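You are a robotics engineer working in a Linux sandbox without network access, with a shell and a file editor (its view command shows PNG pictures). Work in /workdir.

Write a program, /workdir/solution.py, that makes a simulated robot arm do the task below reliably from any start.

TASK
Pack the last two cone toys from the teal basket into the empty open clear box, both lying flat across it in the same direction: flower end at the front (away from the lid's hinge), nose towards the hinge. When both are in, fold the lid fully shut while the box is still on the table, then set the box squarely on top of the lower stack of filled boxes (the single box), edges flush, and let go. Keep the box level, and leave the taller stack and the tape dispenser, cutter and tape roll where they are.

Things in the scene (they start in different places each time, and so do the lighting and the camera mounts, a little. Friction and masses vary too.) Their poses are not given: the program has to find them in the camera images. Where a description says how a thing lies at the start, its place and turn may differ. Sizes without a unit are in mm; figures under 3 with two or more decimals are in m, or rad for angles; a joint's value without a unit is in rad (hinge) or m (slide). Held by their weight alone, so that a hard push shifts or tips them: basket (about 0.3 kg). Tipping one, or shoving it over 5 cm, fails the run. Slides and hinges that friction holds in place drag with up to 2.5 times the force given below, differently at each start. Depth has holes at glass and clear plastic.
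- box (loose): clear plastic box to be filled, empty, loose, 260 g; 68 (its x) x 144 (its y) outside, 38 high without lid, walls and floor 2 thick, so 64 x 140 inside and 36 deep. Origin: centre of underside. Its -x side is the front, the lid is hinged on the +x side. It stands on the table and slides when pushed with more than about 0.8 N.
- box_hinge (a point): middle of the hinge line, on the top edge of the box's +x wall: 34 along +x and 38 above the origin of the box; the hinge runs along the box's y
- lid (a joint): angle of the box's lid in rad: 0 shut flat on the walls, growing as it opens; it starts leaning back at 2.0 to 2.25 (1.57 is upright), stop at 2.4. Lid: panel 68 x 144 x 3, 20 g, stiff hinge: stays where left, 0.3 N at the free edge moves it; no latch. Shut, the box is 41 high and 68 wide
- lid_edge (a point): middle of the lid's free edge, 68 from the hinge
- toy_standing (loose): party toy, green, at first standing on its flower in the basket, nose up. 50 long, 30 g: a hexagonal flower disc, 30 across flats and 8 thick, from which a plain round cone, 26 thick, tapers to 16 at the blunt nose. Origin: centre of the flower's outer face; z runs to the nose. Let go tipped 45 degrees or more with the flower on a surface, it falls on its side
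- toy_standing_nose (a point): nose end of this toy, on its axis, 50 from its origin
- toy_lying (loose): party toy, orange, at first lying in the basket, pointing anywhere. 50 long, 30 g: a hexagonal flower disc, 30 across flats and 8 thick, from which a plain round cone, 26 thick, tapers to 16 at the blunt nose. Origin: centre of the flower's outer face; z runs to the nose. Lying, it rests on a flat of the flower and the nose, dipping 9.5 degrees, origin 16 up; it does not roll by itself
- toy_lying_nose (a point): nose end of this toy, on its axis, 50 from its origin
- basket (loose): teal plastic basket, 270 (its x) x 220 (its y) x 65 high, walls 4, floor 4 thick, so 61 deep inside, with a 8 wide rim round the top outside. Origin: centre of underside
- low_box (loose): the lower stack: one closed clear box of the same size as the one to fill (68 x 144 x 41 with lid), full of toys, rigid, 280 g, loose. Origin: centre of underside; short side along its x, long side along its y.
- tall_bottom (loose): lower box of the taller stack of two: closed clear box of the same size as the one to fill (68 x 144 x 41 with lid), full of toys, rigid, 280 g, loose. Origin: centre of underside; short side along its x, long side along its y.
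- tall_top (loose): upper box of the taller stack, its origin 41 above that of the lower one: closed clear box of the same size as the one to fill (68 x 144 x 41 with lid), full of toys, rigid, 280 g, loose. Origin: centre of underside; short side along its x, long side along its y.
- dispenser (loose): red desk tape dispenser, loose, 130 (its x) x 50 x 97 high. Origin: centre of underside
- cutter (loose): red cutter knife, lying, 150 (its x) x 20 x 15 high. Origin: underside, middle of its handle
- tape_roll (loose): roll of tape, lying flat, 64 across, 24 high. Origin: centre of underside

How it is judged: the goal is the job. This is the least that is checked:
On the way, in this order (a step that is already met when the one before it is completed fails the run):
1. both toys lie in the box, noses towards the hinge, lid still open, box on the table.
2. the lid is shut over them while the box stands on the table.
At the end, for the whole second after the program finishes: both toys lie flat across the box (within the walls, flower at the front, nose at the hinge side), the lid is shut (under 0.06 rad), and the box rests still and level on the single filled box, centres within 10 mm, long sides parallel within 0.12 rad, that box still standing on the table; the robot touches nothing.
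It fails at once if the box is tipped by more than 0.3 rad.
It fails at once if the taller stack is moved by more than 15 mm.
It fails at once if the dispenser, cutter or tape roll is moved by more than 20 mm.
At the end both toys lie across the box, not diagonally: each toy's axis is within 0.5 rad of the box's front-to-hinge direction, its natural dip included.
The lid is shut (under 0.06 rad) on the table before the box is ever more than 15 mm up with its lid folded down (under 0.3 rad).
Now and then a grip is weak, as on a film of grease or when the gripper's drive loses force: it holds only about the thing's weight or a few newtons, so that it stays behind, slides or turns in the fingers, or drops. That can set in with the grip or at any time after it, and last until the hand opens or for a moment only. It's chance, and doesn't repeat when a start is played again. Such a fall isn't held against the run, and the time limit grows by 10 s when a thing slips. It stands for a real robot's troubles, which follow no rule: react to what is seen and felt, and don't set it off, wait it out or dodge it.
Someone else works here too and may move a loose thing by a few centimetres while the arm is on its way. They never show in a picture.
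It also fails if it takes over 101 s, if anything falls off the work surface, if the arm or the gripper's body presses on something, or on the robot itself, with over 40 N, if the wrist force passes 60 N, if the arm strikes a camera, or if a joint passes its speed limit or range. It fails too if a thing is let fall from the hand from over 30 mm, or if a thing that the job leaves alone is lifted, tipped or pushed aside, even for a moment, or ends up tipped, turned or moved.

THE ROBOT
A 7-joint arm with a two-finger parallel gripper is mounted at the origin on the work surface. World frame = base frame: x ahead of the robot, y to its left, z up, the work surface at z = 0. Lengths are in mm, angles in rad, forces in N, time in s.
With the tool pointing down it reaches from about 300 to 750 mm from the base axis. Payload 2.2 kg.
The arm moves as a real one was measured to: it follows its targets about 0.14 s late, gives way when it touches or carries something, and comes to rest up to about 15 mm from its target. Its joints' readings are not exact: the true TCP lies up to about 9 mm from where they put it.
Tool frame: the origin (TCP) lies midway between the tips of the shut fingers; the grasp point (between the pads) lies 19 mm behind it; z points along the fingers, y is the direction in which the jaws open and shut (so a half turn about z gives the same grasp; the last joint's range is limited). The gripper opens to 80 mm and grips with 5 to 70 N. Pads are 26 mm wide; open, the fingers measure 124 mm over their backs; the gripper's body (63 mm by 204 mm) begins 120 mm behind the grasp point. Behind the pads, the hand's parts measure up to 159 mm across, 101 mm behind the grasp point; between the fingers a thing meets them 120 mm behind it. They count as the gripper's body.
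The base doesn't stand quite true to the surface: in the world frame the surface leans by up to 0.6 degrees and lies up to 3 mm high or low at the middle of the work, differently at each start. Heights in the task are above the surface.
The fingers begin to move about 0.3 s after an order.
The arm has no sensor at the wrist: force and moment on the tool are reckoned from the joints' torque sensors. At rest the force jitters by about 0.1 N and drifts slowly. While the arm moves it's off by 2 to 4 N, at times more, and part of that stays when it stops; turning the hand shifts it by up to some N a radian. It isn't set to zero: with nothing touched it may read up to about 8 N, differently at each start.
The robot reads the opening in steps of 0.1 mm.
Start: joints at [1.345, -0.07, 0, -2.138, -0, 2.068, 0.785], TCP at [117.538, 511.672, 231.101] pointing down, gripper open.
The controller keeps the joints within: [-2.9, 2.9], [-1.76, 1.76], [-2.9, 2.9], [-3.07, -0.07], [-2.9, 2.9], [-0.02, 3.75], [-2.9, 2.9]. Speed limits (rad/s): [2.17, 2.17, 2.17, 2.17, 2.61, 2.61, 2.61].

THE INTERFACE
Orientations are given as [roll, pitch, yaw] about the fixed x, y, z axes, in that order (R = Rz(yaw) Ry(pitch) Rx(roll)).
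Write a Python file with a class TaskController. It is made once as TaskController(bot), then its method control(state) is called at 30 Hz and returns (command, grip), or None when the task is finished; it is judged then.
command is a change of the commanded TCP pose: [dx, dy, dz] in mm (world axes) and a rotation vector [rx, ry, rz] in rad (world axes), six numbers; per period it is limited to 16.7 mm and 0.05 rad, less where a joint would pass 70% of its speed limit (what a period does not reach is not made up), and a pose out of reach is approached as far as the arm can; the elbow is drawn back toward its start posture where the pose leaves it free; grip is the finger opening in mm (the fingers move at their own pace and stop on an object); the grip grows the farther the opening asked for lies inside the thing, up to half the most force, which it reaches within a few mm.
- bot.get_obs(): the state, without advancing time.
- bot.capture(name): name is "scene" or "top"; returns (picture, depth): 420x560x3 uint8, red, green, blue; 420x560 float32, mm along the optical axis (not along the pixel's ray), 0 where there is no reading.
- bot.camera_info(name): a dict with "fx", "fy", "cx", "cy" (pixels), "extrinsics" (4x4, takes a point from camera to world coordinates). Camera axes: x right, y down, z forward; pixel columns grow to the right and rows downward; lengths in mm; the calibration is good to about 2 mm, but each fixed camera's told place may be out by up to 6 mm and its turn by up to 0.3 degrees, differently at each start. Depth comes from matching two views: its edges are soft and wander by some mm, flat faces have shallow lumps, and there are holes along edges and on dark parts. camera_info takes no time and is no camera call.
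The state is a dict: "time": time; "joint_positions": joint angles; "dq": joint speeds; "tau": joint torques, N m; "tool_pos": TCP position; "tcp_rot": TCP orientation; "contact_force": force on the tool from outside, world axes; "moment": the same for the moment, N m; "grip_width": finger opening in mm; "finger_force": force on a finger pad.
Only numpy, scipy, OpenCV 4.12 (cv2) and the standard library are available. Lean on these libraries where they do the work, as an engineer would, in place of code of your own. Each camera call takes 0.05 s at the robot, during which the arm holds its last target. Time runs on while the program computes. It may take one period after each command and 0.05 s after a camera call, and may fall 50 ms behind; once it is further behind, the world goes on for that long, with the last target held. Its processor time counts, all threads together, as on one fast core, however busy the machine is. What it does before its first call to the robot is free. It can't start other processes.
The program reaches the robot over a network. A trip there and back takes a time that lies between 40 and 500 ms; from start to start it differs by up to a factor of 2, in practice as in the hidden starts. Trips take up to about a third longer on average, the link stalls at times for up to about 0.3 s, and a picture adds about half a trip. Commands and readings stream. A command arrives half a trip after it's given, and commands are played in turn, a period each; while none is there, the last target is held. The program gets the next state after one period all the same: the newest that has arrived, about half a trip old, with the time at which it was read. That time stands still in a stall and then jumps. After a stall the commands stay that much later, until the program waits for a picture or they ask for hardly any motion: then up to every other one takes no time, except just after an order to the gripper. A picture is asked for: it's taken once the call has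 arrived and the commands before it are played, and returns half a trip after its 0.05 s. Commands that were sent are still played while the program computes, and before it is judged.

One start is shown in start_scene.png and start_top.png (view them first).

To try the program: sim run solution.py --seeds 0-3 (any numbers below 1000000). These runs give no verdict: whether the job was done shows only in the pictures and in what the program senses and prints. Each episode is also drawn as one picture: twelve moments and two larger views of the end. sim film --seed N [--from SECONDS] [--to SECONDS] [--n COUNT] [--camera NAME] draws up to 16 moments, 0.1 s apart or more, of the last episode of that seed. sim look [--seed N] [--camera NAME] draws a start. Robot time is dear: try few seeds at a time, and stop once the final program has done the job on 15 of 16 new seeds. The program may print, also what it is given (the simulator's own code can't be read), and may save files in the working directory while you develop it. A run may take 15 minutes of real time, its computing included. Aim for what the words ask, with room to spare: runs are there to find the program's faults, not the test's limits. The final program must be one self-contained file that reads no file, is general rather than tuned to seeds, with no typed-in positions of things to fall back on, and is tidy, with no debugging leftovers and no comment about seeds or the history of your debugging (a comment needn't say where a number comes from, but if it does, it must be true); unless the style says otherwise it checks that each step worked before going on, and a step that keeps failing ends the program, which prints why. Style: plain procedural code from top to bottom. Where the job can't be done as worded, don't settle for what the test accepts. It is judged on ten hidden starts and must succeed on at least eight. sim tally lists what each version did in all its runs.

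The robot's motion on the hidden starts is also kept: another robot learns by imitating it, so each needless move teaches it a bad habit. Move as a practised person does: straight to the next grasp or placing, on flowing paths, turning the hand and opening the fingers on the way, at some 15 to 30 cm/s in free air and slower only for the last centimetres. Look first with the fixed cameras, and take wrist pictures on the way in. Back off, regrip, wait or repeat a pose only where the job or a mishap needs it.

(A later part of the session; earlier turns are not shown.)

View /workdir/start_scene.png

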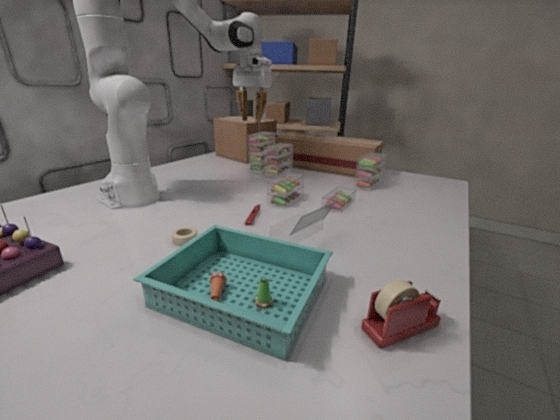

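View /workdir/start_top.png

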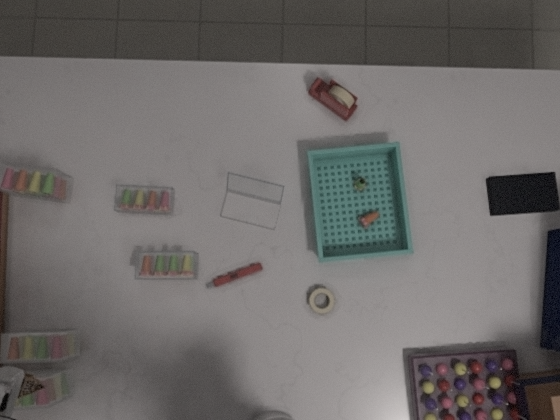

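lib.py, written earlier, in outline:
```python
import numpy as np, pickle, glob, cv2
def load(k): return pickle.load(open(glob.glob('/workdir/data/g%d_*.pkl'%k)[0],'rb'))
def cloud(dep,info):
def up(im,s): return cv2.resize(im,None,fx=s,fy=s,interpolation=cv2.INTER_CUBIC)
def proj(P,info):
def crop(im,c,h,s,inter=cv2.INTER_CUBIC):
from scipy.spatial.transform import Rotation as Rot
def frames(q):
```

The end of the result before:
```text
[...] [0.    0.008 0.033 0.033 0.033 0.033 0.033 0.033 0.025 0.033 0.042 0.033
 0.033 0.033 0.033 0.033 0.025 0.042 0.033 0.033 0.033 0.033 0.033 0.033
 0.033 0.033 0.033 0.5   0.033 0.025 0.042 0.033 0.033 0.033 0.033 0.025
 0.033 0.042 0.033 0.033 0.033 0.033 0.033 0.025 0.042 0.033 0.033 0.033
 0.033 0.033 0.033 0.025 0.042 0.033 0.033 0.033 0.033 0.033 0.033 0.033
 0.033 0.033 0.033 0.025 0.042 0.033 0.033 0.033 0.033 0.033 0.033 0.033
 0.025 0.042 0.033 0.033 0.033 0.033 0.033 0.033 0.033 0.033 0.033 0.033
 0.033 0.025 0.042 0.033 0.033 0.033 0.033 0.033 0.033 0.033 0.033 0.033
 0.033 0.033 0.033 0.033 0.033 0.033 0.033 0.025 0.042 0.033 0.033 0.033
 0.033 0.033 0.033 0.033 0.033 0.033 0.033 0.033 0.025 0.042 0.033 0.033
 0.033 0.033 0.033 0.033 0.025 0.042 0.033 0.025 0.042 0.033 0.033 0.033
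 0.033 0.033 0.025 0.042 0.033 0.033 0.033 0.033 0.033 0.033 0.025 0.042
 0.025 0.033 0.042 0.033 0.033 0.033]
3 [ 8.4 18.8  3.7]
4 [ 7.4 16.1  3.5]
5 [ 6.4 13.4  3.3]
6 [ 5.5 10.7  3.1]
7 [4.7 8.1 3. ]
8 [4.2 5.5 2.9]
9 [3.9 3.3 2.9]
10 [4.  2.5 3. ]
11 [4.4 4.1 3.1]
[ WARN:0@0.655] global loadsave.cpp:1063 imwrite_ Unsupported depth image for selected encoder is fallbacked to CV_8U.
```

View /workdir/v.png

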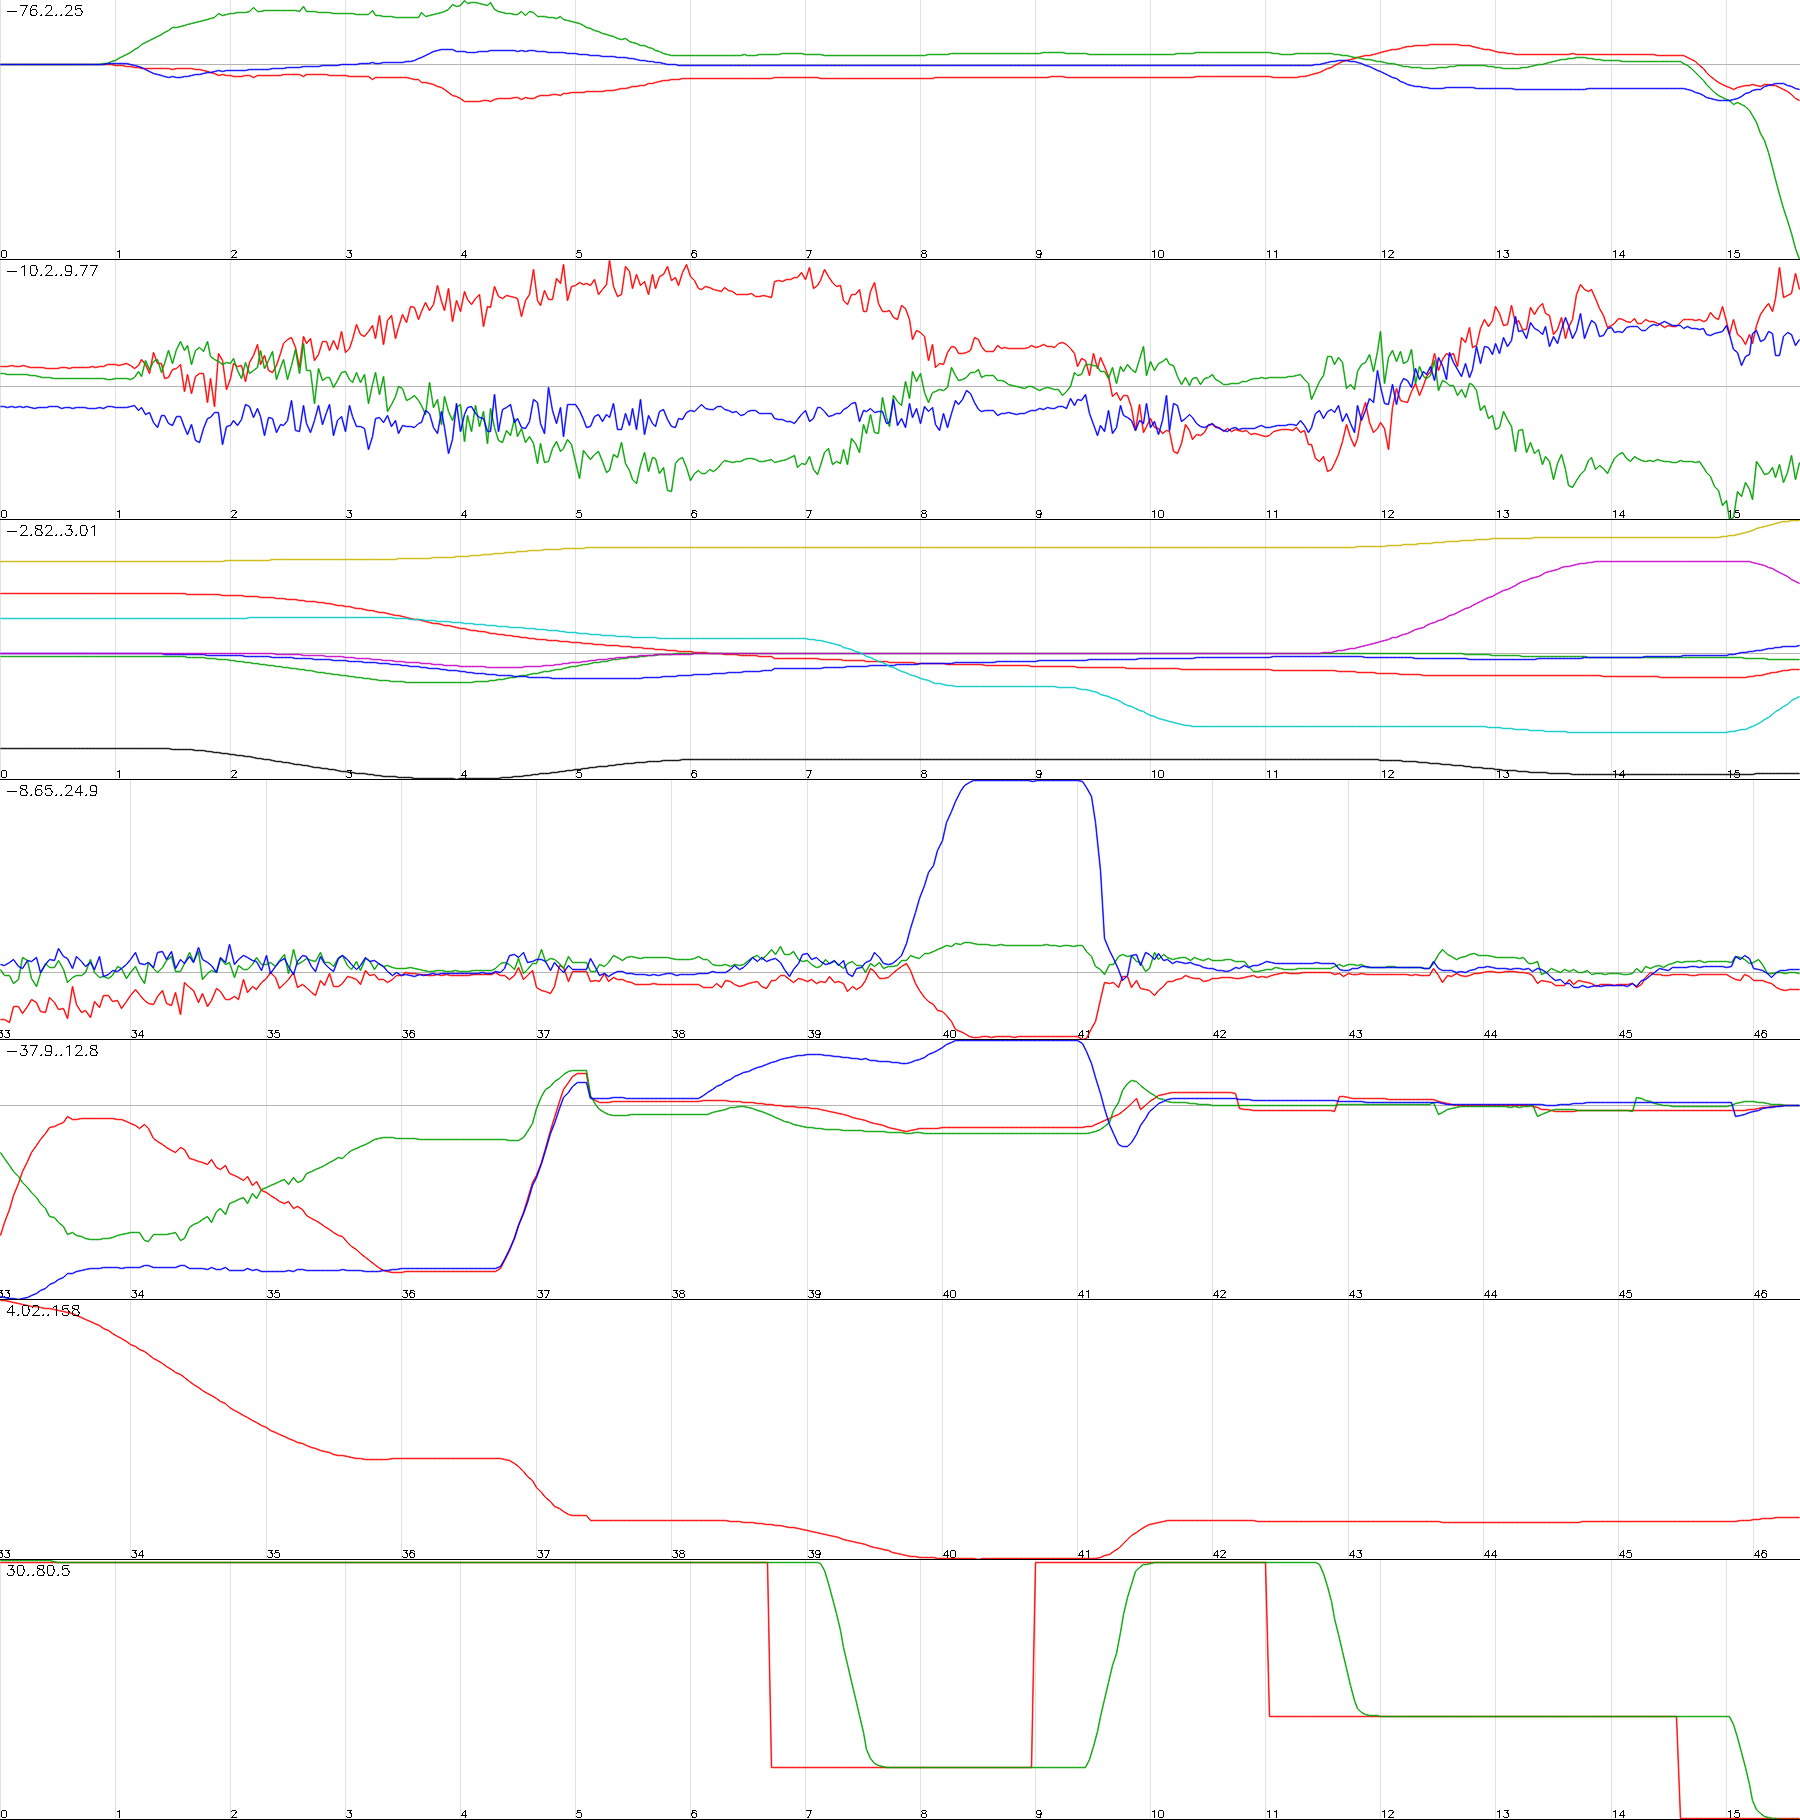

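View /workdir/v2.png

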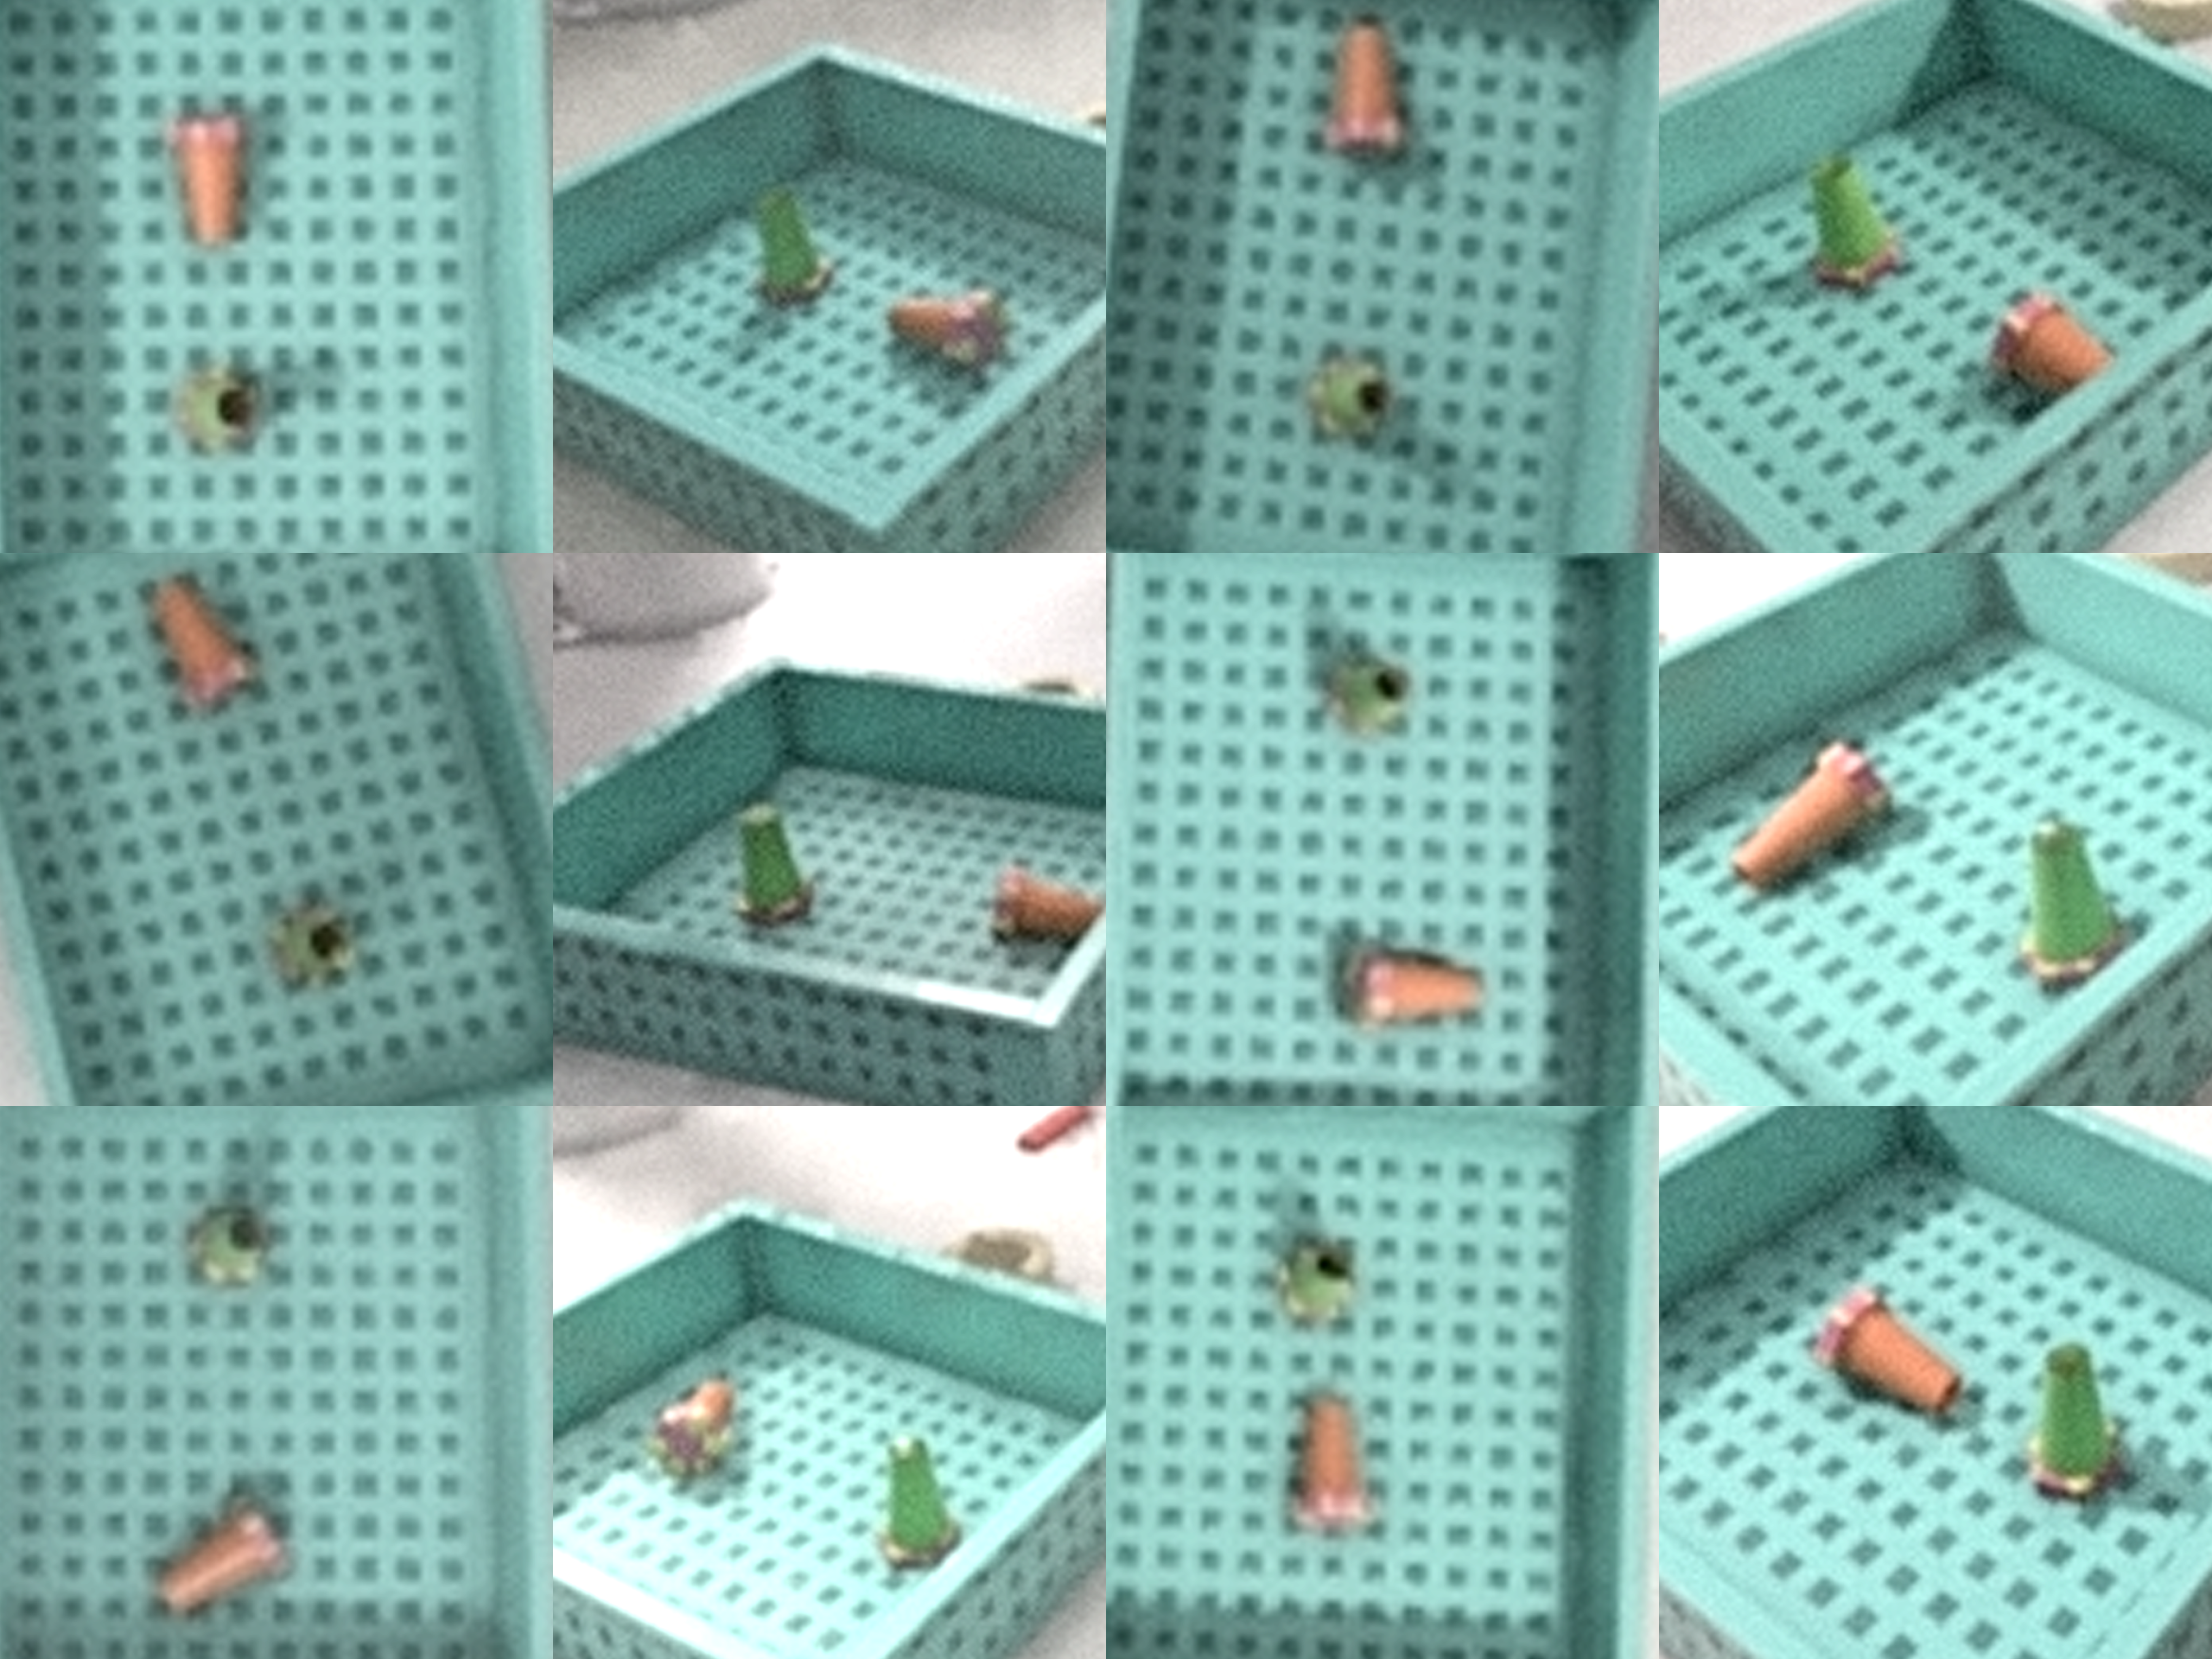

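```bash
cd /workdir; cat >> lib.py <<'E'
TOOL=np.eye(4);TOOL[2,3]=312.3;TOOL[:3,:3]=Rot.from_euler('z',-.785).as_matrix()
def fkj(q):
    F=frames(q);T=F[-1]@TOOL;z=F[:,:3,2]
    return T,np.vstack([np.cross(z,T[:3,3]-F[:,:3,3]).T,z.T])
E
cat > a2.py <<'E'
from lib import *
from scipy.optimize import least_squares
log,pics,info=pickle.load(open('ex1.pkl','rb'))
N=432
t=np.array([l[0]['time'] for l in log]);Q=np.array([l[0]['joint_positions'] for l in log])
def sim(g):
    q=Q[0].copy();o=[]
    for l in log[:N]:
        T,J=fkj(q);Ji=np.linalg.pinv(J);q=q+(np.eye(7)-Ji@J)@(Q[0]-q)*g
        for i in range(2):
            T,J=fkj(q);q=q+np.linalg.pinv(J)@np.r_[l[1]-T[:3,3],Rot.from_matrix(Rot.from_rotvec(l[2]).as_matrix()@T[:3,:3].T).as_rotvec()]
        o.append(q)
    return np.array(o)
for g in (.005,.01,.015,.02,.03,.05):
    C=sim(g);print(g,(Q[9:N]-C[:-9]).std(0).round(3))
print(Q[[200,260,330,430]].round(3))
plot([(t[:N],Q[:N,[0,2,4]]),(t[:N],sim(.01)[:,[0,2,4]])],'v.png')
E
python3 a2.py
python3 -c "
from lib import *
log,pics,info=pickle.load(open('ex1.pkl','rb'))
o=[];o2=[]
for d in pics[1:9]:
    n='scene';h=60
    st=d['st'];R=Rot.from_euler('xyz',st['tcp_rot']).as_matrix()
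    c=proj(st['tool_pos']-R[:,2]*70,info[n]);s=240/h;z=(st['tool_pos']-R[:,2]*70-info[n]['extrinsics'][:3,3])@info[n]['extrinsics'][:3,2]
    col=cv2.applyColorMap(np.clip((d[n][1]-z)*1.2+128,0,255).astype('uint8'),cv2.COLORMAP_TURBO);col[d[n][1]==0]=0
    o.append(crop(col,c,h,s,0))
    n='top';h=40;P=st['tool_pos']-R[:,2]*390;c=proj(P,info[n]);z=(P-info[n]['extrinsics'][:3,3])@info[n]['extrinsics'][:3,2]
    col=cv2.applyColorMap(np.clip((d[n][1]-z)*4+128,0,255).astype('uint8'),cv2.COLORMAP_TURBO);col[d[n][1]==0]=0
    o2.append(crop(col,c,h,6,0));ci=c.astype(int);print(np.median(d[n][1][ci[1]-5:ci[1]+5,ci[0]-5:ci[0]+5])-z)
o+=o2
cv2.imwrite('v2.png',np.vstack([np.hstack(o[i:i+4]) for i in (0,4,8,12)]))
"
```

View /workdir/v2.png

```text
0.005 [0.347 0.054 0.347 0.027 0.06  0.044 0.055]
0.01 [0.336 0.053 0.337 0.027 0.056 0.043 0.052]
0.015 [0.335 0.053 0.335 0.027 0.055 0.044 0.05 ]
0.02 [0.336 0.055 0.337 0.027 0.055 0.046 0.05 ]
0.03 [0.344 0.062 0.344 0.027 0.056 0.053 0.05 ]
0.05 [0.413 0.212 0.445 0.066 0.489 0.257 0.333]
[[-0.064  0.011 -0.385 -2.386 -0.008  2.394  0.344]
 [-0.264  0.011 -0.184 -2.385 -0.008  2.394 -0.75 ]
 [-0.366  0.011 -0.082 -2.385 -0.008  2.394 -1.65 ]
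 [-0.523 -0.08  -0.073 -2.723  2.077  2.609 -1.772]]
-0.404655344469802
-0.1300853350564921
1.6331330091610425
-214.3669919015431
-0.21888260143430216
-0.16817093267218297
2.0071989258905205
-0.3900157856714941
```

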